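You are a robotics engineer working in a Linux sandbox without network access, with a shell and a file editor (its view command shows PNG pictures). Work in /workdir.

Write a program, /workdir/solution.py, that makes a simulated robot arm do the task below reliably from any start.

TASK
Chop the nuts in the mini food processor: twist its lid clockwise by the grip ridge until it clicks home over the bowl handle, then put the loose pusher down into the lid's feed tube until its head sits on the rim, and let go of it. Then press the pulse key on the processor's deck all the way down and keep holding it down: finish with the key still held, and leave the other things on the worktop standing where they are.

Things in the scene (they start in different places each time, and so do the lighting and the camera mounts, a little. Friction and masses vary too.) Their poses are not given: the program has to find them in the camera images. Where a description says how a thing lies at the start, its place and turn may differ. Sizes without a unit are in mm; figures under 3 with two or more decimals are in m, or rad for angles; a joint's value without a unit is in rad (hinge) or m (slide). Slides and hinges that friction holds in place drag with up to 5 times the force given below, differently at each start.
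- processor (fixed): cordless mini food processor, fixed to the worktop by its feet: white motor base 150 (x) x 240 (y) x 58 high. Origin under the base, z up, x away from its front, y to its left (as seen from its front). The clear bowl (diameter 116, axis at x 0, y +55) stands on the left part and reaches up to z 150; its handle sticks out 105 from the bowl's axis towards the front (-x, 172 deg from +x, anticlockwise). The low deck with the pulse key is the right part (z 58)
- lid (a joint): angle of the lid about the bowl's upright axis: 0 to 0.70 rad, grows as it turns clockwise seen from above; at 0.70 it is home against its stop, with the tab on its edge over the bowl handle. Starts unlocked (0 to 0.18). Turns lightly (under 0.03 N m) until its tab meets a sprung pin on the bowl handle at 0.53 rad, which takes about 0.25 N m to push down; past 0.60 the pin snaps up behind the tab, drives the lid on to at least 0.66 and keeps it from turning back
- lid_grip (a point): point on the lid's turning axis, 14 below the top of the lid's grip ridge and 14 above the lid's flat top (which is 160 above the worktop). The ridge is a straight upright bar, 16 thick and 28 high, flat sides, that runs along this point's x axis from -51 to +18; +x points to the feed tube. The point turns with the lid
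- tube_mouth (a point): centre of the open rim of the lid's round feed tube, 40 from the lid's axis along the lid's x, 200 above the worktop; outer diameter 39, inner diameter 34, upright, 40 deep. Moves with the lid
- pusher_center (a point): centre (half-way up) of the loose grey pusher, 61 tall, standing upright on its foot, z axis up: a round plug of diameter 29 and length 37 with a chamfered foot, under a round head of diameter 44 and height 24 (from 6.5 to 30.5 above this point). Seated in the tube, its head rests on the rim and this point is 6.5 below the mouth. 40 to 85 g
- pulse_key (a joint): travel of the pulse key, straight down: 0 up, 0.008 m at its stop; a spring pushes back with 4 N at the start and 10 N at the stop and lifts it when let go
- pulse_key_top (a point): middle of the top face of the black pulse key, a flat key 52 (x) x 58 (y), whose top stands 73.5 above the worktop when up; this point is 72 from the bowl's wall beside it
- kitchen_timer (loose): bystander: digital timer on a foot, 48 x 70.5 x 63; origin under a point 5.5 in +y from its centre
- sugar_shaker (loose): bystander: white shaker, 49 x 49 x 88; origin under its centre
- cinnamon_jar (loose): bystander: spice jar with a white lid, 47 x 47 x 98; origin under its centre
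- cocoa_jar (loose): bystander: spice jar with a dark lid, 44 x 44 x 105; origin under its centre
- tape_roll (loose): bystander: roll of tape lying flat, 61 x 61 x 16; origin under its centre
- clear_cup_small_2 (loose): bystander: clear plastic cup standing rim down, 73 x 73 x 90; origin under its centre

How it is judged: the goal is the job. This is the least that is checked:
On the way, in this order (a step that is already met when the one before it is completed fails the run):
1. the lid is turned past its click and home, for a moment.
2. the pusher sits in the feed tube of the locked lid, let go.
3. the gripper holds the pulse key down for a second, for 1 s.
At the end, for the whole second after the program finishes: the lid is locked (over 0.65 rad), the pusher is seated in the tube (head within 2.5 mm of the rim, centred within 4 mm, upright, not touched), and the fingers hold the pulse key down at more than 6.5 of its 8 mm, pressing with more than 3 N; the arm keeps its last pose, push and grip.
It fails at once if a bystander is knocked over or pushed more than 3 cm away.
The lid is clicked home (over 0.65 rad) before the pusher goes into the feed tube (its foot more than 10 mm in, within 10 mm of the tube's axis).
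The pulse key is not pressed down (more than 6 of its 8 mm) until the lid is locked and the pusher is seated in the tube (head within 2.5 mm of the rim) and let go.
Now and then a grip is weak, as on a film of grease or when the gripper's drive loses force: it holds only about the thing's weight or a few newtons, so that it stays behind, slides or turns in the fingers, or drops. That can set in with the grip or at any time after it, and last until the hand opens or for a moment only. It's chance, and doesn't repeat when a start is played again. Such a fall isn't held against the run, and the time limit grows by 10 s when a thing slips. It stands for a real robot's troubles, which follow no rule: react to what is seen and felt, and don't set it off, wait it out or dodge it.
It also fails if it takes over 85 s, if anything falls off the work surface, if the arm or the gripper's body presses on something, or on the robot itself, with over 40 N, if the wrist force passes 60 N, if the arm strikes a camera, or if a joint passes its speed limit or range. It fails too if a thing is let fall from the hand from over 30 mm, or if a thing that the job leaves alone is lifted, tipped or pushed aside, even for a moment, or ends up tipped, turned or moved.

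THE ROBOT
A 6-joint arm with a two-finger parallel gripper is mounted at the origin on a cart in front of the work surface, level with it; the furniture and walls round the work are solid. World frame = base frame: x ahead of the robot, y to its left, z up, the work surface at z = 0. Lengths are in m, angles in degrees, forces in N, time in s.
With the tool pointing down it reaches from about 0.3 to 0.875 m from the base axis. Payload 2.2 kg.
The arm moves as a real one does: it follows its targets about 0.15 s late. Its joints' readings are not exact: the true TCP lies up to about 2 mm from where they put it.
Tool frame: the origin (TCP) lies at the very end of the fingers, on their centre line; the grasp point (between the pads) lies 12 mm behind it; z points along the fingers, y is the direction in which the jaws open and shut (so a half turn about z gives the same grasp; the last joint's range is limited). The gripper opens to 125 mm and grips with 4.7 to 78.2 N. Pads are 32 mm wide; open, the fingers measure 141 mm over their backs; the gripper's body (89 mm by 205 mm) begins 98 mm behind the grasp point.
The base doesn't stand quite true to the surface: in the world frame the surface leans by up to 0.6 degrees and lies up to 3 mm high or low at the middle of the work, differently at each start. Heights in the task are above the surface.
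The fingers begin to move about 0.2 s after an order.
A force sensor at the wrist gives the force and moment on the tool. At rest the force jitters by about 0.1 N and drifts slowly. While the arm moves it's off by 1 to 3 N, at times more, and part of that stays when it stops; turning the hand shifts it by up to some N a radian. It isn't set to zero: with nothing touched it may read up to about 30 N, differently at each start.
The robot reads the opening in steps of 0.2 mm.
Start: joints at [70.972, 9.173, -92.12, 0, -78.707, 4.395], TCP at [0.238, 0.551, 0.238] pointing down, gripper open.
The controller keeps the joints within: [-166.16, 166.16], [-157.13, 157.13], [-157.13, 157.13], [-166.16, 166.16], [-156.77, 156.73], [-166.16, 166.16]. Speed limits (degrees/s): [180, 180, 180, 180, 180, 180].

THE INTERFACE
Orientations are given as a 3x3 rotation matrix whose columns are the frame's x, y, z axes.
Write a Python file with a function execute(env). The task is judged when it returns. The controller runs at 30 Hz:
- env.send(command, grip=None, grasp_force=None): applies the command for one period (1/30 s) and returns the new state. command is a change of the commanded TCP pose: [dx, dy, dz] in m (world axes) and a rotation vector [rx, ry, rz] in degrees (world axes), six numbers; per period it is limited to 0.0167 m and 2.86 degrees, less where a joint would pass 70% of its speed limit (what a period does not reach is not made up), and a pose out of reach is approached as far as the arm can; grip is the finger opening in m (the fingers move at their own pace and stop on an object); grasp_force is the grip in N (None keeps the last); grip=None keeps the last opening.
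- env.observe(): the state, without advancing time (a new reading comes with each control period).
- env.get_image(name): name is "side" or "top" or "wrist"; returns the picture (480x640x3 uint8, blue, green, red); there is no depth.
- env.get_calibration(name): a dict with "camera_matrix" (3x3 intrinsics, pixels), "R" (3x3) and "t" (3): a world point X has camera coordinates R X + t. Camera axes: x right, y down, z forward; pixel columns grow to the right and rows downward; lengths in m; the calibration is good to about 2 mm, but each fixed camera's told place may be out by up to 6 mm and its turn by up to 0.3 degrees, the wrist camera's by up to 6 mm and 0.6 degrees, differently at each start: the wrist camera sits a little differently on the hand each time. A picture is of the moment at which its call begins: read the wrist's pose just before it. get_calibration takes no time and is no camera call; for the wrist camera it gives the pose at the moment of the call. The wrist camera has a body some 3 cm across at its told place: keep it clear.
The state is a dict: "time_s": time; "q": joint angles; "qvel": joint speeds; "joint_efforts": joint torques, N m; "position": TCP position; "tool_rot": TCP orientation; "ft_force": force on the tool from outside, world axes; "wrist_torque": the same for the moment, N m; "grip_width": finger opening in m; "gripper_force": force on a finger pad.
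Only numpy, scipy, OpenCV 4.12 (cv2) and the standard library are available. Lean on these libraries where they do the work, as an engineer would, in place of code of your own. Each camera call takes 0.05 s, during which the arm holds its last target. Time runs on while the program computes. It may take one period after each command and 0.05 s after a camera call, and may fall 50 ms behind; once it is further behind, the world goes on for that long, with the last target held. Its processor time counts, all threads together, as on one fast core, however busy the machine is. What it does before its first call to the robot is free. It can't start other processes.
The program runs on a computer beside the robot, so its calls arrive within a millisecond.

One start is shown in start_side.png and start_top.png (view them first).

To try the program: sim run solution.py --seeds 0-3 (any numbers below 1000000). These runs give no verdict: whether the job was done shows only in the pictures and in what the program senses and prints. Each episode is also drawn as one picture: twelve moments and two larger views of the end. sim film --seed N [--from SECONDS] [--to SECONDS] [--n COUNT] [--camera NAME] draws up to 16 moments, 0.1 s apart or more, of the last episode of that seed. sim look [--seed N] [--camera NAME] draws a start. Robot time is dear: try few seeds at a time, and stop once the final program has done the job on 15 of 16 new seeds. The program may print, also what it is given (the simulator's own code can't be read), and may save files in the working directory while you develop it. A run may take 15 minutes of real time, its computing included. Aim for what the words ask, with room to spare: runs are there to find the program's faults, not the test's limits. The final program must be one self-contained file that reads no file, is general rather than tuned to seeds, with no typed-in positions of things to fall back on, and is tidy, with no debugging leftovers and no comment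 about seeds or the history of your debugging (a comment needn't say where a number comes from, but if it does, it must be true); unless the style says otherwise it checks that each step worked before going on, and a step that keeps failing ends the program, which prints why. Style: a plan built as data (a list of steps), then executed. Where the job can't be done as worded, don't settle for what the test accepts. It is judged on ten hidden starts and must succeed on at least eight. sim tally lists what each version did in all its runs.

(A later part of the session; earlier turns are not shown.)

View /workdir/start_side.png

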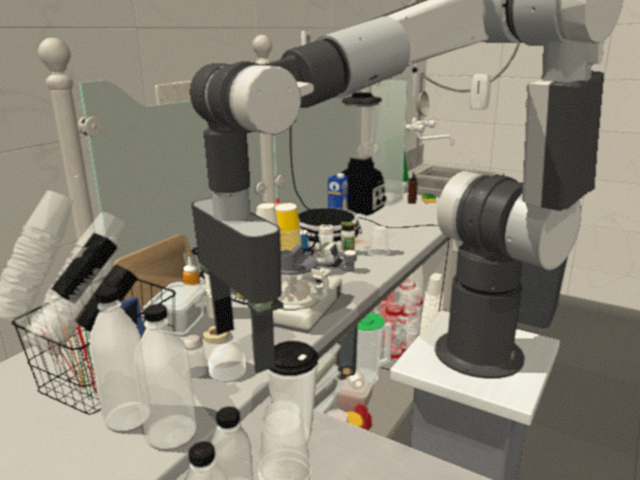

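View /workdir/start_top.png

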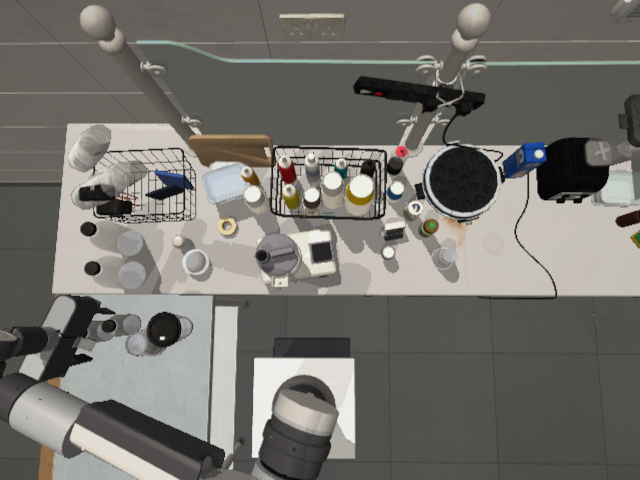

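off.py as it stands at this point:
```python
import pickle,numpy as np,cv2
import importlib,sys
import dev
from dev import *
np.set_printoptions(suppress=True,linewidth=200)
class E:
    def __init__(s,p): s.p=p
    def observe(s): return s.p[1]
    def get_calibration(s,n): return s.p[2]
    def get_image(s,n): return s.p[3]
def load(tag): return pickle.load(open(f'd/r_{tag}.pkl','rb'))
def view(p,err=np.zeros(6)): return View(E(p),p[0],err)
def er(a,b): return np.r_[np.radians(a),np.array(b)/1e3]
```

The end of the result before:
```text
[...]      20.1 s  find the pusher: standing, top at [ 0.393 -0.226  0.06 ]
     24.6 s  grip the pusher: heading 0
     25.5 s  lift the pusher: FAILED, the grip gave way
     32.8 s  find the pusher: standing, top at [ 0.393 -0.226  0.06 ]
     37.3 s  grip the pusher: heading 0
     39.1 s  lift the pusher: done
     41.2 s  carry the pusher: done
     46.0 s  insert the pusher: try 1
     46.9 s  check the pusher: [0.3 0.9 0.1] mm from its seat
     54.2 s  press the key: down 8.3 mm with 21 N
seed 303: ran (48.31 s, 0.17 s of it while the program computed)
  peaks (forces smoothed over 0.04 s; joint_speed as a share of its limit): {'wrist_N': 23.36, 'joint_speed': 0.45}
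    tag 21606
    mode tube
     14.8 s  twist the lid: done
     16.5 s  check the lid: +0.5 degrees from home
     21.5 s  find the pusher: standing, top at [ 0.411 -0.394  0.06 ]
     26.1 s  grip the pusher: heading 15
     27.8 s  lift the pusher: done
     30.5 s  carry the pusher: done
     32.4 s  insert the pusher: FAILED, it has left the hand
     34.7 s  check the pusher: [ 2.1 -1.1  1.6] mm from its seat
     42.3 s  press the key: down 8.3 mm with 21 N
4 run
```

```bash
cd /workdir; python3 - <<'E'
from off import *
o=[]
for t in '34799 88460 57042 21606'.split():
    log,pics=load(t);a,b=pics[0][3][160:310,150:500],pics[-1][3][160:310,150:500]
    o.append(cv2.resize(np.hstack([a,b,cv2.convertScaleAbs(cv2.absdiff(a,b),alpha=4)]),None,fx=1.8,fy=1.8,interpolation=cv2.INTER_CUBIC))
cv2.imwrite('d/a.png',np.vstack(o))
E
awk 'length>120' solution.py; python3 -m pyflakes solution.py 2>&1 | head; sed -n '/^class Job/,$p' solution.py
```

View /workdir/d/a.png

```text
class Job:
    """The actions of the plan and what they have found out."""

    def __init__(self, env):
        self.env, self.arm, self.survey = env, Arm(env), Survey()
        self.points = self.survey.points
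        self.parking = self.overhead = None  # a pose out of the overhead camera's way, and its picture from the start
        self.felt_stop = False
        self.places = []                     # where to look for the pusher; empty once it is lost
        self.lying = None                    # (head, azimuth) if the pusher was found on its side
        self.cloud = None                    # what stands round the pusher
        self.hold = None

    yaw = property(lambda self: bearing(self.points["lid"] - self.points["key"]) - 90.0)
    ridge = property(lambda self: bearing(self.points["tube"] - self.points["lid"]))
    holding = property(lambda self: abs(self.arm.width - 2 * HEAD_R) < 0.004)
    firm = property(lambda self: self.holding and self.arm.state["gripper_force"] > 0.6 * self.hold.force)

    def look(self):
        return View(self.env, "wrist", self.survey.error)

    def look_from(self, xy, z, heading):
        """Picture taken with the lens above xy and the fingertips at height z."""
        self.arm.go(np.r_[xy[:2] - (hand(heading) @ LENS)[:2], z], hand(heading))
        return self.look()

    def measure(self, view, names, reach):
        """Add what `view` shows of the named points to the survey; returns the names that were found."""
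        # outline, least share of it, spread of its place (pixels) and of its size (relative)
        features = {"lid": (LID, 0.4, 0.7, 0.008), "tube": (BORE, 0.73, 0.5, 0.04), "pusher": (DISC, 0.7, 0.4, 0.015),
                    "key": (rectangle(KEY_HALF, self.yaw), 0.45, 1.5, 0.2)}
        found = []
        for name in names:
            outline, share, *spreads = features[name]
            seen = sight(view, outline, self.points[name], reach)
            if seen.share > share and abs(seen.scale - 1) < 0.06:
                self.survey.add(name, view, seen, *spreads)
                found.append(name)
        if found:
            self.survey.solve()
        return found

    def find_things(self):
        self.arm.tick(grip=0.1)
        self.arm.rise(0.35)
        self.arm.rest()
        self.parking, self.overhead = (self.arm.p, self.arm.R), View(self.env, "top")
        score, lid, key = spot_processor(self.overhead)
        require(score > 0.6, "the processor is not in the overhead picture")
        self.survey.expect("lid", lid, LID_Z)
        self.survey.expect("key", key, KEY_Z)
        self.survey.expect("tube", spot_tube(self.overhead, lid), TUBE_Z)
        self.places = spot_pushers(self.overhead)

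    def survey_processor(self):
        """Looks with the hand turned three ways also show how the wrist camera really sits."""
        yaw, found = self.yaw, []
        for heading, along, z in ((-75, -0.02, 0.36), (10, 0.0, 0.28), (92, 0.01, 0.25)):
            view = self.look_from(self.points["lid"][:2] + along * unit(yaw + 90), z, yaw + heading)
            found += self.measure(view, ("lid", "key", "tube"), 0.022)
        require(found.count("lid") > 1 and found.count("key") > 1 and "tube" in found, "it was not seen clearly")

    def twist_lid(self):
        """Grip the ridge clear of the tube and turn about the lid's axis until the stop is felt."""
        arm, axis = self.arm, self.points["lid"]
        heading, home = self.ridge, self.yaw + HOME_BEARING
        place = lambda angle: np.r_[axis[:2] - 0.012 * unit(angle), axis[2] + 0.008]
        arm.tick(grip=0.045, grasp_force=15)
        arm.go(place(heading) + 0.047 * UP, hand(heading))
        arm.tare()
        require(not arm.lower(place(heading)[2], 0.06, 10), "the fingers met something beside the ridge")
        arm.rest()
        arm.tare()
        arm.jaws(0.0)
        require(abs(arm.width - RIDGE_WIDTH) < 0.004, "the fingers did not close on the ridge")
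        arm.tick(grasp_force=45)
        give, self.felt_stop = np.zeros(3), False
        while not self.felt_stop and heading > home - 8 and np.linalg.norm(arm.force) < 30:
            heading -= (25 if heading > home + 14 else 8) / arm.RATE
            give += 1e-5 * np.sign(arm.force) * (np.abs(arm.force) - 3).clip(0)
            arm.tick(place(heading) + give, hand(heading))
            self.felt_stop = arm.torque[2] > 0.7
        arm.tick(R=hand(heading_of(arm.rotation)))
        self.leave_lid()

    def leave_lid(self):
        self.arm.jaws(0.045)
        self.arm.rise(0.23)

    def check_lid(self):
        home, axis, found = self.yaw + HOME_BEARING, self.points["lid"], []
        self.arm.tick(grip=0.1)
        views = [self.look_from(axis[:2] + along * unit(home), 0.235, home) for along in (0.02, 0.06)]
        self.survey.expect("tube", spot_tube(views[0], axis), TUBE_Z)
        for view in views:
            found += self.measure(view, ("lid", "tube"), 0.010)
        require("tube" in found, "the feed tube was not seen")
        short = wrap(self.ridge - home)
        require(short < LOCK_MARGIN, f"the lid is {short:.1f} degrees short of home")
        require(self.felt_stop, "the lid's stop was not felt")
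        return f"{short:+.1f} degrees from home"

    def find_pusher(self):
        """Look closely at each likely place; a lost pusher is first sought in a new overhead picture."""
        arm, floor = self.arm, self.survey.floor
        arm.tick(grip=0.1)
        arm.rise(CARRY_Z)
        places, self.places = self.places, []
        supports, reach = [0.0], 0.025
        if not places:
            arm.rise(self.parking[0][2])
            arm.go(*self.parking, speed=0.35)
            now = View(self.env, "top")
            places = spot_darkened(self.overhead, now, self.points["tube"]) + spot_pushers(now)[:1]
            supports, reach = [0.0, DECK_Z, KEY_Z, LID_Z], 0.06
        for xy in places:
            views = [self.look_from(xy + offset, 0.31, 0) for offset in ((0.06, 0.04), (0.06, 0.0), (0.02, 0.0))]
            pose = self.recognise_pusher(views[::-1], xy, supports, reach)
            if pose:
                self.cloud = without_specks(np.vstack([stereo_cloud(views[1], v, xy, floor) for v in views[::2]]))
                return pose
        raise StepFailed("it was not seen standing on its foot or lying on its side")

    def recognise_pusher(self, views, xy, supports, reach):
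        """Note the pusher's pose if the views show it on one of the `supports`, and say what it is."""
        for support in supports:
            top = spot_standing(views, xy, support + self.survey.floor, reach)
            if top is not None:
                self.lying = None
                self.survey.expect("pusher", top, support + PUSHER_H, 0.003)
                for view in views:
                    self.measure(view, ["pusher"], 0.004)
                return f"standing, top at {top.round(3)}"
        for support in supports:
            score, head, azimuth = spot_lying(views, xy, support + self.survey.floor)
            if score > 0.55:
                self.lying = head, azimuth
                return f"lying, head at {head.round(3)}"
        return None

    def freest_heading(self, p, headings, foot, top):
        """The heading that leaves the hand at p the most room; the pusher runs from `foot` to `top`."""
        axis = (top - foot) / PUSHER_H
        nearest = foot + np.outer(((self.cloud - foot) @ axis).clip(0, PUSHER_H - 0.01), axis)
        cloud = self.cloud[np.linalg.norm(self.cloud - nearest, axis=1) > HEAD_R + 0.008]
        room = {h: clearances(cloud, p, hand(h)) for h in headings if abs(wrist_turn(p, h)) < 158}
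        best = min(room, key=lambda h: np.sum((1 - room[h] / 0.025).clip(0) ** 2) + 0.1 * abs(wrap(h)))
        require(np.sum(room[best] == 0) < 400, "there is no room for the hand round the pusher")
        return best

    def grip_pusher(self):
        self.arm.tick(grip=PUSHER_OPENING)
        return self.grip_lying(*self.lying) if self.lying else self.grip_standing(self.points["pusher"])

    def grip_standing(self, top):
        arm, self.places = self.arm, [top[:2]]
        heading = self.freest_heading(top - GRIP_DEPTH * UP, range(-120, 121, 15), top - PUSHER_H * UP, top)
        arm.glide([*top[:2], max(0.2, top[2] + 0.1)], hand(heading))
        arm.go(top + 0.06 * UP)
        require(self.measure(self.look(), ["pusher"], 0.008), "the pusher is not below the hand")
        top = self.points["pusher"]
        arm.go(top + 0.05 * UP)
        arm.tare()
        require(not arm.lower(top[2] - GRIP_DEPTH, 0.08, 7), "the fingers met something beside the pusher")
        self.close_on_pusher(30, np.array([0.0, 0.0, -GRIP_DEPTH]), 0.0)
        return f"heading {heading}"

    def grip_lying(self, head, azimuth):
        """Grip the head across its axis from above, a set height over the surface that the fingertips feel."""
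        arm, axis, self.places = self.arm, lying_axis(azimuth), [head[:2]]
        top, support = head + HEAD_H / 2 * axis, head[2] - LYING_Z
        heading = self.freest_heading(np.r_[head[:2], support], (azimuth, azimuth + 180), top - PUSHER_H * axis, top)
        arm.glide([*head[:2], max(CARRY_Z, support + 0.12)], hand(heading))
        arm.go([*head[:2], support + 0.09])
        score, head, seen_azimuth = fit_lying([self.look()], head, azimuth)
        require(score > 0.55, "it does not lie flat below the hand")
        arm.go([*head[:2], support + 0.06], hand(heading + seen_azimuth - azimuth))
        arm.tare()
        require(not arm.lower(support + 0.009, 0.07, 6), "the fingers met something beside the pusher")
        require(arm.lower(support - 0.008, 0.015, 4), "the surface under the pusher was not felt")
        top = np.r_[head[:2], arm.p[2] + LYING_Z] + HEAD_H / 2 * lying_axis(seen_azimuth)
        arm.go(arm.p + 0.007 * UP)
        towards_head = 1 if heading == azimuth else -1
        self.close_on_pusher(60, arm.R.T @ (top - arm.p) * [1, 0, 1], towards_head * (90 - LYING_TILT))
        return f"heading {wrap(heading):.0f}"

    def close_on_pusher(self, force, top, pitch):
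        self.arm.jaws(0.0, force)
        self.hold = Hold(self.arm.p, self.arm.R, force, top, pitch)
        require(self.holding, "the fingers did not close on its head")

    def top_in_hand(self):
        """The middle of the held pusher's top in the tool frame, seen afresh if it faces the camera."""
        arm = self.arm
        require(self.holding, "it has left the hand")
        if not self.hold.pitch:
            view = self.look()
            tries = [sight(view, DISC, arm.position + up * UP, 0.012) for up in (GRIP_DEPTH, GRIP_DEPTH / 2, 0.0)]
            seen = max(tries, key=lambda s: s.share - abs(s.scale - 1))
            require(seen.share > 0.4, "it is not upright in the hand")
            self.hold.top = arm.rotation.T @ (seen.by_size(view) - arm.position)
        return self.hold.top

    def lift_pusher(self):
        """Lift a little, then to carrying height, feeling and looking whether the grip holds."""
        arm, gripped = self.arm, self.top_in_hand()
        for z, speed in ((arm.p[2] + 0.02, 0.1), (CARRY_Z, 0.3)):
            require(not arm.glide([*arm.p[:2], z], speed=speed, until=lambda: not self.firm), "the grip gave way")
            arm.wait(0.1)
            require(np.linalg.norm(self.top_in_hand() - gripped) < 0.004, "it slid in the fingers")
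            self.places = []

    def carry_pusher(self):
        """Bring it upright over the tube; a hand that holds it across comes in level from the key's side."""
        arm, pitch = self.arm, self.hold.pitch
        heading = self.ridge
        if pitch:
            heading = LEVEL_HEADING if pitch > 0 else LEVEL_HEADING - 180
        above = np.r_[self.points["tube"][:2], CARRY_Z]
        for R in (hand(heading), hand(heading, pitch=pitch)):
            require(not arm.glide(above, R, until=lambda: not self.holding), "it has left the hand")
        arm.rest()

    def insert_pusher(self):
        """Feel the plug into the tube, trying places round the mouth if it lands on the rim, and let go."""
        arm, R = self.arm, self.arm.R
        seated_top = self.points["tube"] + HEAD_H * UP
        shifts = 0.0035 * unit(heading_of(R) + np.array([0, 180, 90, 270, 45, 225, 135, 315]))
        for tries, shift in enumerate([(0.0, 0.0), *shifts], 1):
            seat = seated_top + np.r_[shift, 0] - R @ self.top_in_hand()
            arm.go(seat + (PLUG_H + 0.008) * UP, R)
            arm.tare()
            stopped = arm.lower(seat[2] + PLUG_H - 0.008, 0.025, 6) or arm.lower(seat[2] + 0.007, 0.04, 12)
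            if not stopped:
                arm.tare()
                arm.lower(seat[2] - 0.006, 0.01, 4)
            high = arm.position[2] + (R @ self.top_in_hand())[2] - seated_top[2]
            if high < 0.015:
                self.let_go()
                return f"try {tries}"
            arm.glide([*arm.p[:2], seat[2] + PLUG_H + 0.008], speed=0.1)
            arm.rest()
        raise StepFailed("it keeps catching on the tube")

    def let_go(self):
        """Open, withdraw upwards and point the hand down again."""
        arm = self.arm
        arm.jaws(PUSHER_OPENING + 0.003)
        self.hold = None
        arm.rise(CARRY_Z)
        arm.glide(arm.p, hand(heading_of(arm.R)))

    def put_back(self):
        """Free the hand after a failure: a pusher that is still in it is set down where it was picked up."""
        arm, hold = self.arm, self.hold
        if hold and self.holding:
            if np.linalg.norm((arm.p - hold.p)[:2]) > 0.01:
                arm.rise(CARRY_Z)
                arm.glide(arm.p, hand(heading_of(arm.R)))
                arm.glide([*hold.p[:2], arm.p[2]], hold.R)
            arm.go([*hold.p[:2], min(arm.p[2], hold.p[2] + 0.05)], speed=0.2)
            arm.tare()
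            arm.lower(hold.p[2], 0.03, 4)
            self.places = [hold.p[:2]]
        self.let_go()

    def check_pusher(self):
        tube = self.points["tube"]
        view = self.look_from(tube, CARRY_Z, self.ridge)
        seen = sight(view, DISC, tube + HEAD_H * UP, 0.01)
        off = seen.by_size(view) - tube - HEAD_H * UP
        require(seen.share > 0.7 and np.linalg.norm(off[:2]) < 0.005 and abs(off[2]) < 0.006, "it is not in the tube")
        return f"{(off * 1e3).round(1)} mm from its seat"

    def press_key(self):
        """Press with closed fingers, the hand edge-on to the bowl and leaning away from what stands behind."""
        arm, key = self.arm, self.points["key"]
        arm.tick(grip=0.0, grasp_force=40)
        arm.rise(CARRY_Z)
        arm.glide([*key[:2], CARRY_Z], hand(self.yaw + 90, roll=-12))
        arm.go(key + 0.015 * UP, speed=0.2)
        arm.tare()
        untouched, held = arm.position[2], 0
        for _ in range(round(7 * arm.RATE)):
            push = arm.force[2]
            if push < 3:
                untouched = arm.position[2]
            held = held + 1 if push > 13.5 else 0
            if held > 1.5 * arm.RATE or arm.p[2] < key[2] - 0.025:
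                break
            arm.tick(arm.p if held else arm.p - 0.00025 * UP)
        travel = untouched - arm.position[2]
        require(held > arm.RATE and travel > 0.005, f"it went down {travel * 1e3:.1f} mm with {arm.force[2]:.0f} N")
        return f"down {travel * 1e3:.1f} mm with {arm.force[2]:.0f} N"

    def back_off(self):
        self.arm.rise(CARRY_Z)


# ---------------------------------------------------------------- the plan

@dataclass(frozen=True)
class Step:
    name: str
    action: Callable                 # raises StepFailed unless it worked; may return a remark
    resume_at: str                   # the step to go on with after a failure
    undo: Optional[Callable] = None  # makes the arm safe after a failure
    tries: int = 3


PLAN = [
    Step("find the things", Job.find_things, "find the things"),
    Step("survey the processor", Job.survey_processor, "survey the processor"),
    Step("twist the lid", Job.twist_lid, "check the lid", Job.leave_lid),
    Step("check the lid", Job.check_lid, "twist the lid", tries=4),
    Step("find the pusher", Job.find_pusher, "find the pusher", tries=2),
    Step("grip the pusher", Job.grip_pusher, "find the pusher", Job.put_back),
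    Step("lift the pusher", Job.lift_pusher, "find the pusher", Job.put_back),
    Step("carry the pusher", Job.carry_pusher, "check the pusher", Job.put_back),
    Step("insert the pusher", Job.insert_pusher, "check the pusher", Job.put_back),
    Step("check the pusher", Job.check_pusher, "find the pusher"),
    Step("press the key", Job.press_key, "press the key", Job.back_off),
]


def run(job, plan):
    """Go through the plan; raises StepFailed when a step has used up its tries."""
    names = [step.name for step in plan]
    failures, index = dict.fromkeys(names, 0), 0
    report = lambda step, remark: print(f"{job.arm.state['time_s']:5.1f} s  {step.name}: {remark}")
    while index < len(plan):
        step = plan[index]
        try:
            report(step, step.action(job) or "done")
            index += 1
        except StepFailed as reason:
            report(step, f"FAILED, {reason}")
            if step.undo:
                step.undo(job)
            failures[step.name] += 1
            require(failures[step.name] < step.tries, f"'{step.name}' failed {step.tries} times: {reason}")
            index = names.index(step.resume_at)


def execute(env):
    try:
        run(Job(env), PLAN)
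    except StepFailed as reason:
        print(f"Giving up: {reason}")
```

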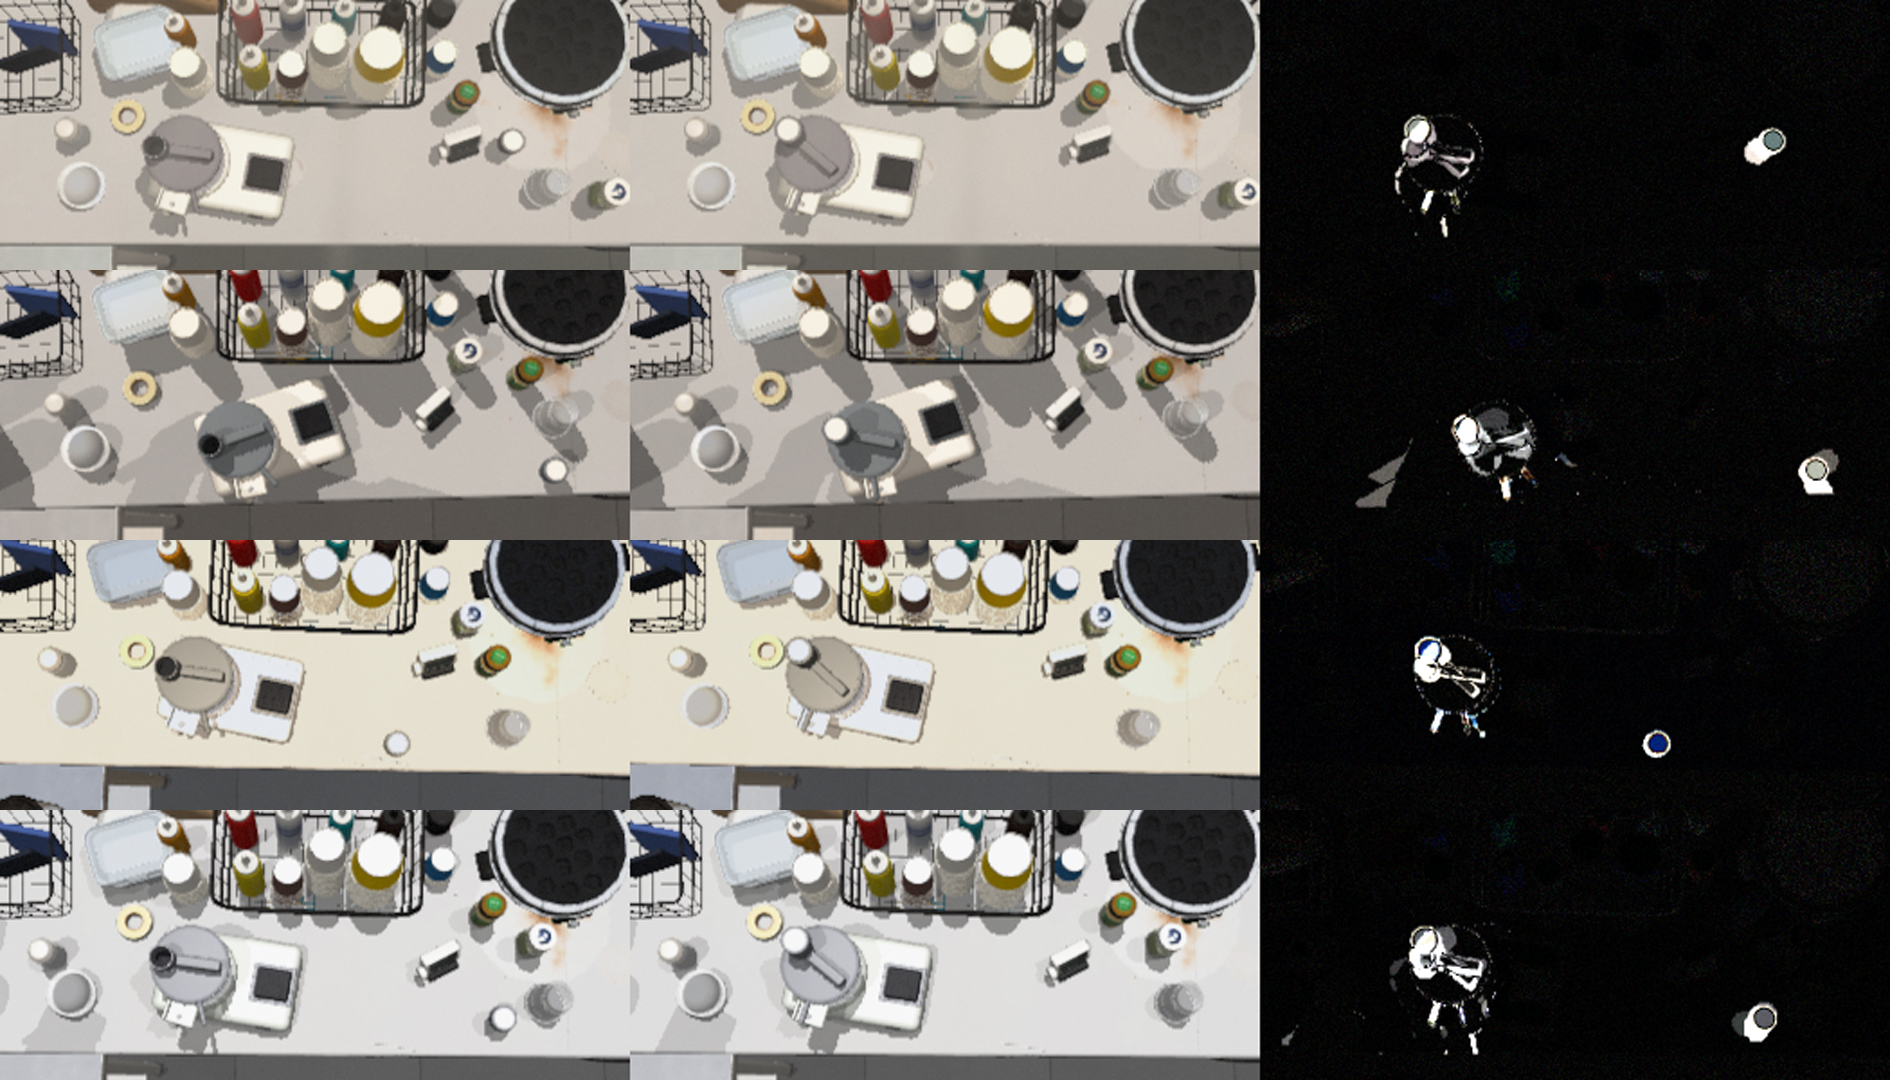

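```bash
cd /workdir; (cat solution.py inject.py; echo "WHEN=(1,12)"; cat rec.py) > dev_drop.py; sim run dev_drop.py --seeds 211-214 | cut -c1-200 | grep -v -e 'find the things' -e survey -e twist -e drawn -e printed -e 'check the lid'
```

```text
seed 211: ran (67.07 s, 0.5 s of it while the program computed)
  peaks (forces smoothed over 0.04 s; joint_speed as a share of its limit): {'wrist_N': 24.12, 'joint_speed': 0.53}
    tag 62861
     20.9 s  find the pusher: standing, top at [ 0.532 -0.138  0.061]
     25.5 s  grip the pusher: heading 15
     27.2 s  lift the pusher: done
    released at [ 0.531 -0.134  0.269]
     27.7 s  carry the pusher: FAILED, it has left the hand
     30.0 s  check the pusher: FAILED, it is not in the tube
     37.8 s  find the pusher: lying, head at [ 0.522 -0.049  0.024]
     44.4 s  grip the pusher: heading -45
     46.0 s  lift the pusher: done
     49.6 s  carry the pusher: done
     55.8 s  insert the pusher: try 1
     58.8 s  check the pusher: [2.2 0.1 1.1] mm from its seat
     65.8 s  press the key: down 8.3 mm with 22 N
seed 212: ran (60.95 s, 2.22 s of it while the program computed)
  peaks (forces smoothed over 0.04 s; joint_speed as a share of its limit): {'wrist_N': 7.49, 'joint_speed': 0.45}
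    tag 96053
     21.3 s  find the pusher: standing, top at [ 0.435 -0.293  0.061]
     25.7 s  grip the pusher: heading 0
     27.4 s  lift the pusher: done
    released at [ 0.439 -0.229  0.271]
     28.2 s  carry the pusher: FAILED, it has left the hand
     30.9 s  check the pusher: FAILED, it is not in the tube
     43.8 s  find the pusher: FAILED, it was not seen standing on its foot or lying on its side
     59.1 s  find the pusher: FAILED, it was not seen standing on its foot or lying on its side
    Giving up: 'find the pusher' failed 2 times: it was not seen standing on its foot or lying on its side
seed 213: ran (69.13 s, 3.19 s of it while the program computed)
  peaks (forces smoothed over 0.04 s; joint_speed as a share of its limit): {'wrist_N': 7.37, 'joint_speed': 0.46}
    tag 91222
     21.3 s  find the pusher: standing, top at [ 0.485 -0.368  0.061]
     26.1 s  grip the pusher: heading 0
     27.8 s  lift the pusher: done
    released at [ 0.484 -0.364  0.27 ]
     28.4 s  carry the pusher: FAILED, it has left the hand
     32.1 s  check the pusher: FAILED, it is not in the tube
     48.6 s  find the pusher: FAILED, it was not seen standing on its foot or lying on its side
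     67.2 s  find the pusher: FAILED, it was not seen standing on its foot or lying on its side
    Giving up: 'find the pusher' failed 2 times: it was not seen standing on its foot or lying on its side
seed 214: ran (68.13 s, 0.49 s of it while the program computed)
  peaks (forces smoothed over 0.04 s; joint_speed as a share of its limit): {'wrist_N': 23.68, 'joint_speed': 0.54}
    tag 61508
     20.2 s  find the pusher: standing, top at [ 0.517 -0.308  0.061]
     25.0 s  grip the pusher: heading 0
     26.7 s  lift the pusher: done
    released at [ 0.512 -0.271  0.271]
     27.4 s  carry the pusher: FAILED, it has left the hand
     30.3 s  check the pusher: FAILED, it is not in the tube
     38.9 s  find the pusher: lying, head at [ 0.46  -0.103  0.024]
     45.6 s  grip the pusher: heading -66
     47.3 s  lift the pusher: done
     50.7 s  carry the pusher: done
     56.8 s  insert the pusher: try 1
     60.0 s  check the pusher: [1.7 0.2 0.9] mm from its seat
     66.8 s  press the key: down 8.3 mm with 21 N
4 run
```

```bash
cd /workdir; python3 - <<'E'
from off import *
o=[]
for t in '96053 91222'.split():
    log,pics=load(t);i=[k for k,p in enumerate(pics) if p[0]=='top'][1]
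    o.append(np.hstack([cv2.resize(pics[i][3][150:330,160:480],(640,360),interpolation=cv2.INTER_CUBIC),pics[i+2][3][:360]]))
cv2.imwrite('d/a.png',np.vstack(o))
E
```

View /workdir/d/a.png

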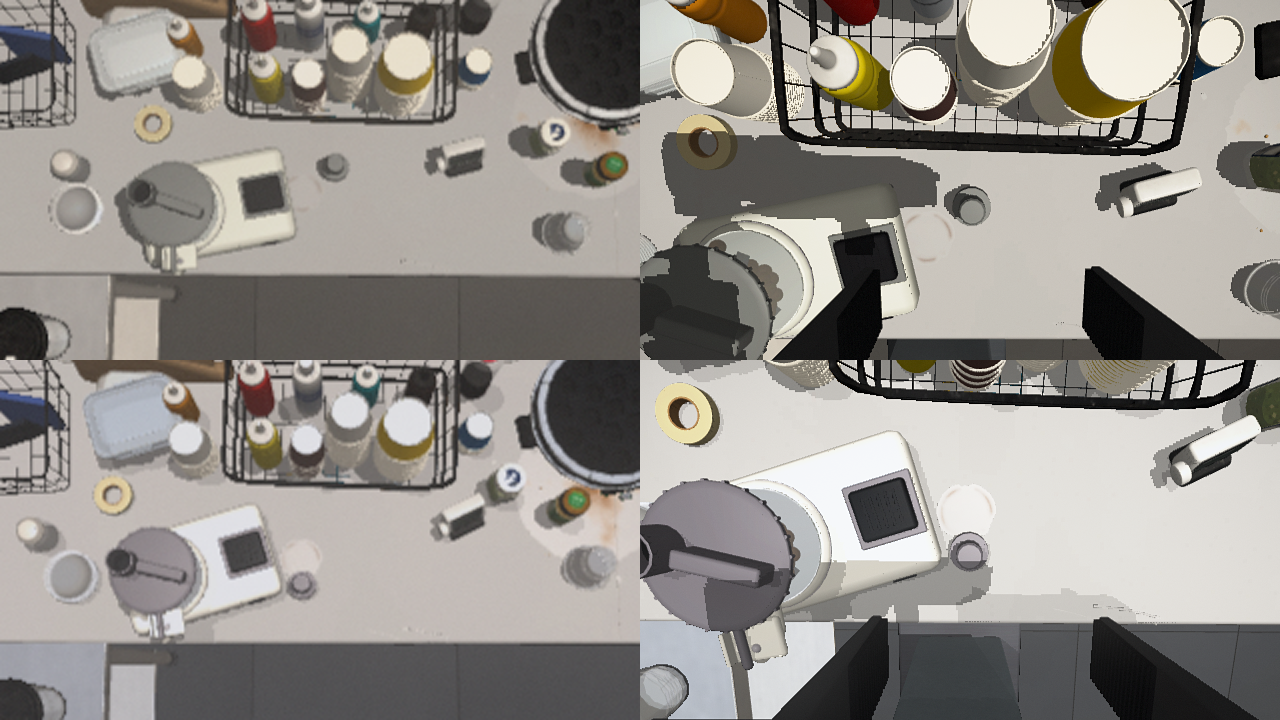

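```bash
cd /workdir; sim run solution.py --seeds 5000-5015 > final.txt; grep -v -e ': done' -e drawn -e printed -e 'find the pusher: st' -e 'grip the pusher: h' final.txt | sed 's/peaks.*limit): //' | cut -c1-160; sim tally | tail -20
```

```text
seed 5000: ran (42.89 s, 0.16 s of it while the program computed)
  {'wrist_N': 24.59, 'joint_speed': 0.46}
     16.5 s  check the lid: +0.7 degrees from home
     33.4 s  insert the pusher: try 1
     34.3 s  check the pusher: [0.6 0.5 0.2] mm from its seat
     41.6 s  press the key: down 8.4 mm with 22 N
seed 5001: ran (43.44 s, 0.17 s of it while the program computed)
  {'wrist_N': 22.57, 'joint_speed': 0.46}
     16.4 s  check the lid: -0.0 degrees from home
     34.0 s  insert the pusher: try 1
     34.9 s  check the pusher: [0.3 0.9 1. ] mm from its seat
     42.1 s  press the key: down 8.3 mm with 21 N
seed 5002: ran (44.33 s, 0.17 s of it while the program computed)
  {'wrist_N': 23.34, 'joint_speed': 0.46}
     16.5 s  check the lid: -0.0 degrees from home
     35.0 s  insert the pusher: try 1
     36.0 s  check the pusher: [ 0.2  0.6 -0.3] mm from its seat
     43.0 s  press the key: down 8.3 mm with 21 N
seed 5003: ran (44.73 s, 0.17 s of it while the program computed)
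  {'wrist_N': 24.65, 'joint_speed': 0.46}
     16.2 s  check the lid: +0.6 degrees from home
     35.0 s  insert the pusher: try 1
     35.9 s  check the pusher: [0.5 0.6 0.3] mm from its seat
     43.4 s  press the key: down 8.3 mm with 22 N
seed 5004: ran (43.33 s, 0.23 s of it while the program computed)
  {'wrist_N': 22.12, 'joint_speed': 0.52}
     16.5 s  check the lid: +0.3 degrees from home
     33.4 s  insert the pusher: try 1
     34.3 s  check the pusher: [0.4 0.5 1.8] mm from its seat
     42.0 s  press the key: down 8.2 mm with 20 N
seed 5005: ran (42.49 s, 0.16 s of it while the program computed)
  {'wrist_N': 23.16, 'joint_speed': 0.48}
     15.9 s  check the lid: -0.3 degrees from home
     32.9 s  insert the pusher: try 1
     33.8 s  check the pusher: [0.3 0.1 1.1] mm from its seat
     41.2 s  press the key: down 8.3 mm with 21 N
seed 5006: ran (44.1 s, 0.17 s of it while the program computed)
  {'wrist_N': 23.41, 'joint_speed': 0.48}
     17.0 s  check the lid: +0.8 degrees from home
     34.4 s  insert the pusher: try 1
     35.3 s  check the pusher: [0.3 0.9 1.8] mm from its seat
     42.8 s  press the key: down 8.3 mm with 22 N
seed 5007: ran (43.64 s, 0.17 s of it while the program computed)
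  {'wrist_N': 22.8, 'joint_speed': 0.5}
     16.6 s  check the lid: +0.2 degrees from home
     34.2 s  insert the pusher: try 1
     35.0 s  check the pusher: [0.3 0.7 0.1] mm from its seat
     42.3 s  press the key: down 8.3 mm with 21 N
seed 5008: ran (45.01 s, 0.17 s of it while the program computed)
  {'wrist_N': 22.9, 'joint_speed': 0.5}
     16.3 s  check the lid: +0.9 degrees from home
     35.2 s  insert the pusher: try 1
     36.0 s  check the pusher: [0.3 1.  2. ] mm from its seat
     43.7 s  press the key: down 8.4 mm with 21 N
seed 5009: ran (43.47 s, 0.17 s of it while the program computed)
  {'wrist_N': 23.44, 'joint_speed': 0.5}
     16.3 s  check the lid: +0.8 degrees from home
     33.8 s  insert the pusher: try 1
     34.6 s  check the pusher: [0.3 0.8 0.5] mm from its seat
     42.2 s  press the key: down 8.2 mm with 22 N
seed 5010: ran (43.14 s, 0.17 s of it while the program computed)
  {'wrist_N': 24.35, 'joint_speed': 0.46}
     16.2 s  check the lid: +0.5 degrees from home
     33.8 s  insert the pusher: try 1
     34.7 s  check the pusher: [ 0.4  0.7 -2.3] mm from its seat
     41.8 s  press the key: down 8.3 mm with 22 N
seed 5011: ran (44.77 s, 0.17 s of it while the program computed)
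  {'wrist_N': 24.92, 'joint_speed': 0.46}
     16.1 s  check the lid: +0.2 degrees from home
     35.1 s  insert the pusher: try 1
     36.0 s  check the pusher: [0.4 0.9 1.9] mm from its seat
     43.5 s  press the key: down 8.3 mm with 23 N
seed 5012: ran (43.51 s, 0.17 s of it while the program computed)
  {'wrist_N': 24.94, 'joint_speed': 0.46}
     16.1 s  check the lid: +0.4 degrees from home
     34.0 s  insert the pusher: try 1
     34.9 s  check the pusher: [0.4 0.8 1.1] mm from its seat
     42.2 s  press the key: down 8.4 mm with 22 N
seed 5013: ran (43.03 s, 0.23 s of it while the program computed)
  {'wrist_N': 23.97, 'joint_speed': 0.46}
     16.6 s  check the lid: +0.4 degrees from home
     33.5 s  insert the pusher: try 1
     34.4 s  check the pusher: [0.5 0.7 1.6] mm from its seat
     41.7 s  press the key: down 8.3 mm with 22 N
seed 5014: ran (44.71 s, 0.17 s of it while the program computed)
  {'wrist_N': 25.19, 'joint_speed': 0.45}
     16.4 s  check the lid: +0.4 degrees from home
     34.9 s  insert the pusher: try 1
     35.8 s  check the pusher: [0.4 0.4 1.3] mm from its seat
     43.4 s  press the key: down 8.4 mm with 23 N
seed 5015: ran (43.14 s, 0.17 s of it while the program computed)
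  {'wrist_N': 22.76, 'joint_speed': 0.46}
     16.5 s  check the lid: +0.5 degrees from home
     33.2 s  insert the pusher: try 1
     34.0 s  check the pusher: [0.7 0.7 1.4] mm from its seat
     41.8 s  press the key: down 8.3 mm with 21 N
16 run
version 1, probe.py: 8 runs, on seeds 0-7; peak wrist force 0 N, highest fall 0 mm, largest shift of a thing to be left alone 0 mm
version 2, probe.py: 2 runs, on seeds 0-1; peak wrist force 2 N, highest fall 0 mm, largest shift of a thing to be left alone 0 mm
version 3, dev.py: 2 runs, on seeds 0-1; peak wrist force 22 N, highest fall 0 mm, largest shift of a thing to be left alone 0 mm
version 4, dev.py: 4 runs, on seeds 10,13,15,30; peak wrist force 27 N, highest fall 0 mm, largest shift of a thing to be left alone 1 mm
version 5, dev.py: 8 runs, on seeds 100-107; peak wrist force 27 N, highest fall 0 mm, largest shift of a thing to be left alone 0 mm
version 6, dropdev.py: 8 runs, on seeds 200-207; peak wrist force 3 N, highest fall 622 mm, largest shift of a thing to be left alone 0 mm
version 7, dev_drop.py: 4 runs, on seeds 200-203; peak wrist force 14 N, highest fall 174 mm, largest shift of a thing to be left alone 20 mm
version 8, dev_drop.py: 4 runs, on seeds 203,208-210; peak wrist force 24 N, highest fall 180 mm, largest shift of a thing to be left alone 0 mm
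version 9, dev.py: 16 runs, on seeds 300-315; peak wrist force 25 N, highest fall 0 mm, largest shift of a thing to be left alone 0 mm
version 10, dev_inj.py: 4 runs, on seeds 300-303; peak wrist force 24 N, highest fall 26 mm, largest shift of a thing to be left alone 0 mm
version 11, dev_drop.py: 4 runs, on seeds 211-214; peak wrist force 24 N, highest fall 185 mm, largest shift of a thing to be left alone 0 mm
version 12, solution.py as it stands: 16 runs, on seeds 5000-5015; peak wrist force 25 N, highest fall 0 mm, largest shift of a thing to be left alone 0 mm
```

```bash
cd /workdir; grep -c -e FAILED -e Giving final.txt; python3 - <<'E'
import re,cv2,numpy as np
fs=re.findall(r'picture: (\S+)',open('final.txt').read());print(len(fs))
im=[cv2.resize(cv2.imread(f)[840:975,680:1080],None,fx=1.2,fy=1.2,interpolation=cv2.INTER_CUBIC) for f in fs]
while len(im)%4: im.append(im[0]*0)
cv2.imwrite('d/a.png',np.vstack([np.hstack(im[i:i+4]) for i in range(0,len(im),4)]))
E
mkdir -p d/scratch; mv act.py base.py dev*.py drop*.py inject*.py job.py off.py probe.py rec.py show.py t?.py tools.py vis.py final.txt d/scratch/; ls; grep -n -i -e seed -e DBG -e 'open(' solution.py; wc -l solution.py
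```

View /workdir/d/a.png

```text
0
16
d
pics
solution.py
start_side.png
start_top.png
856 solution.py
```

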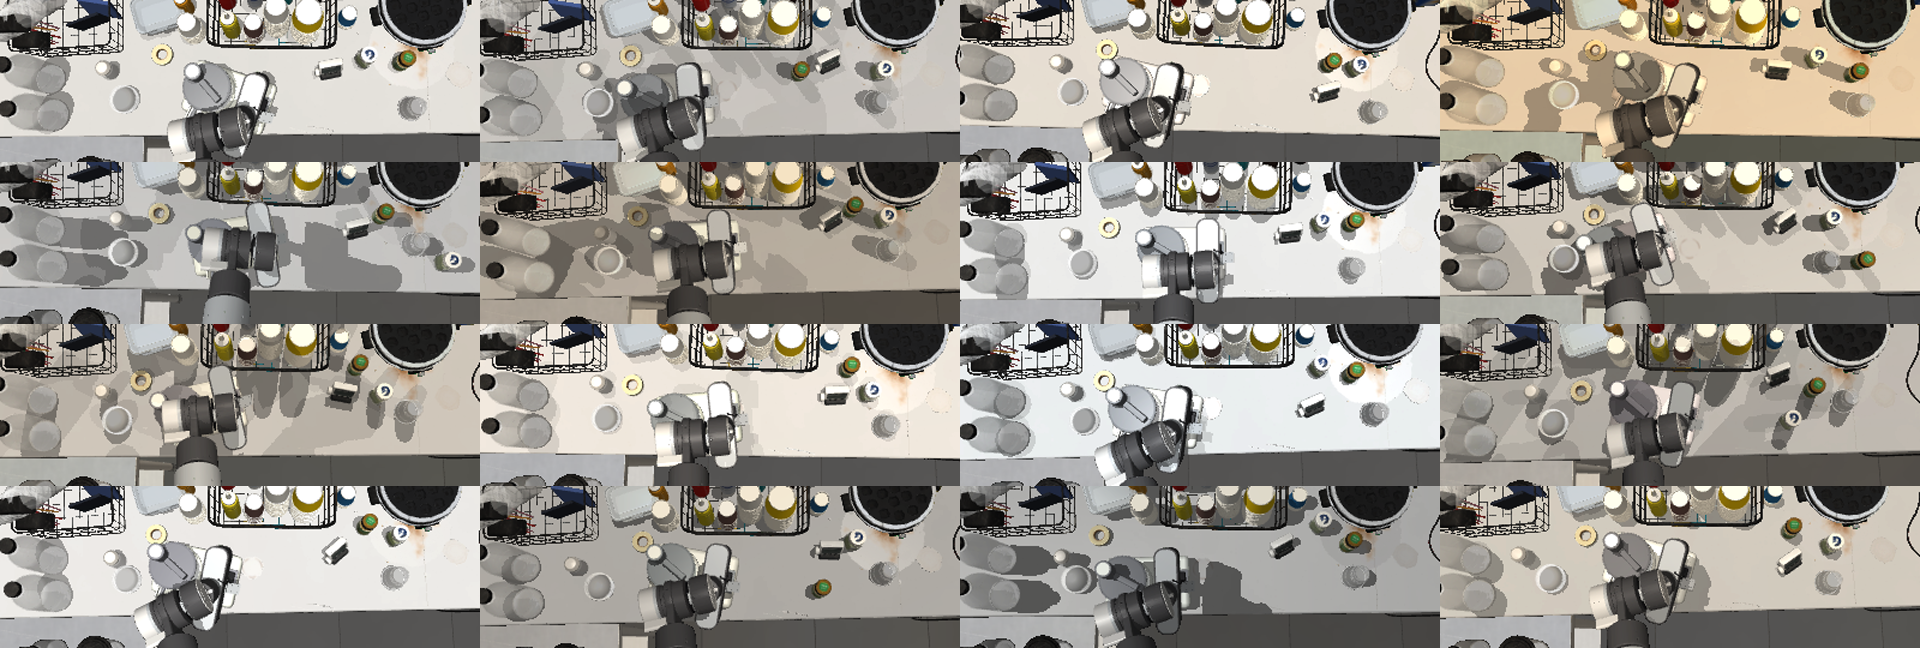

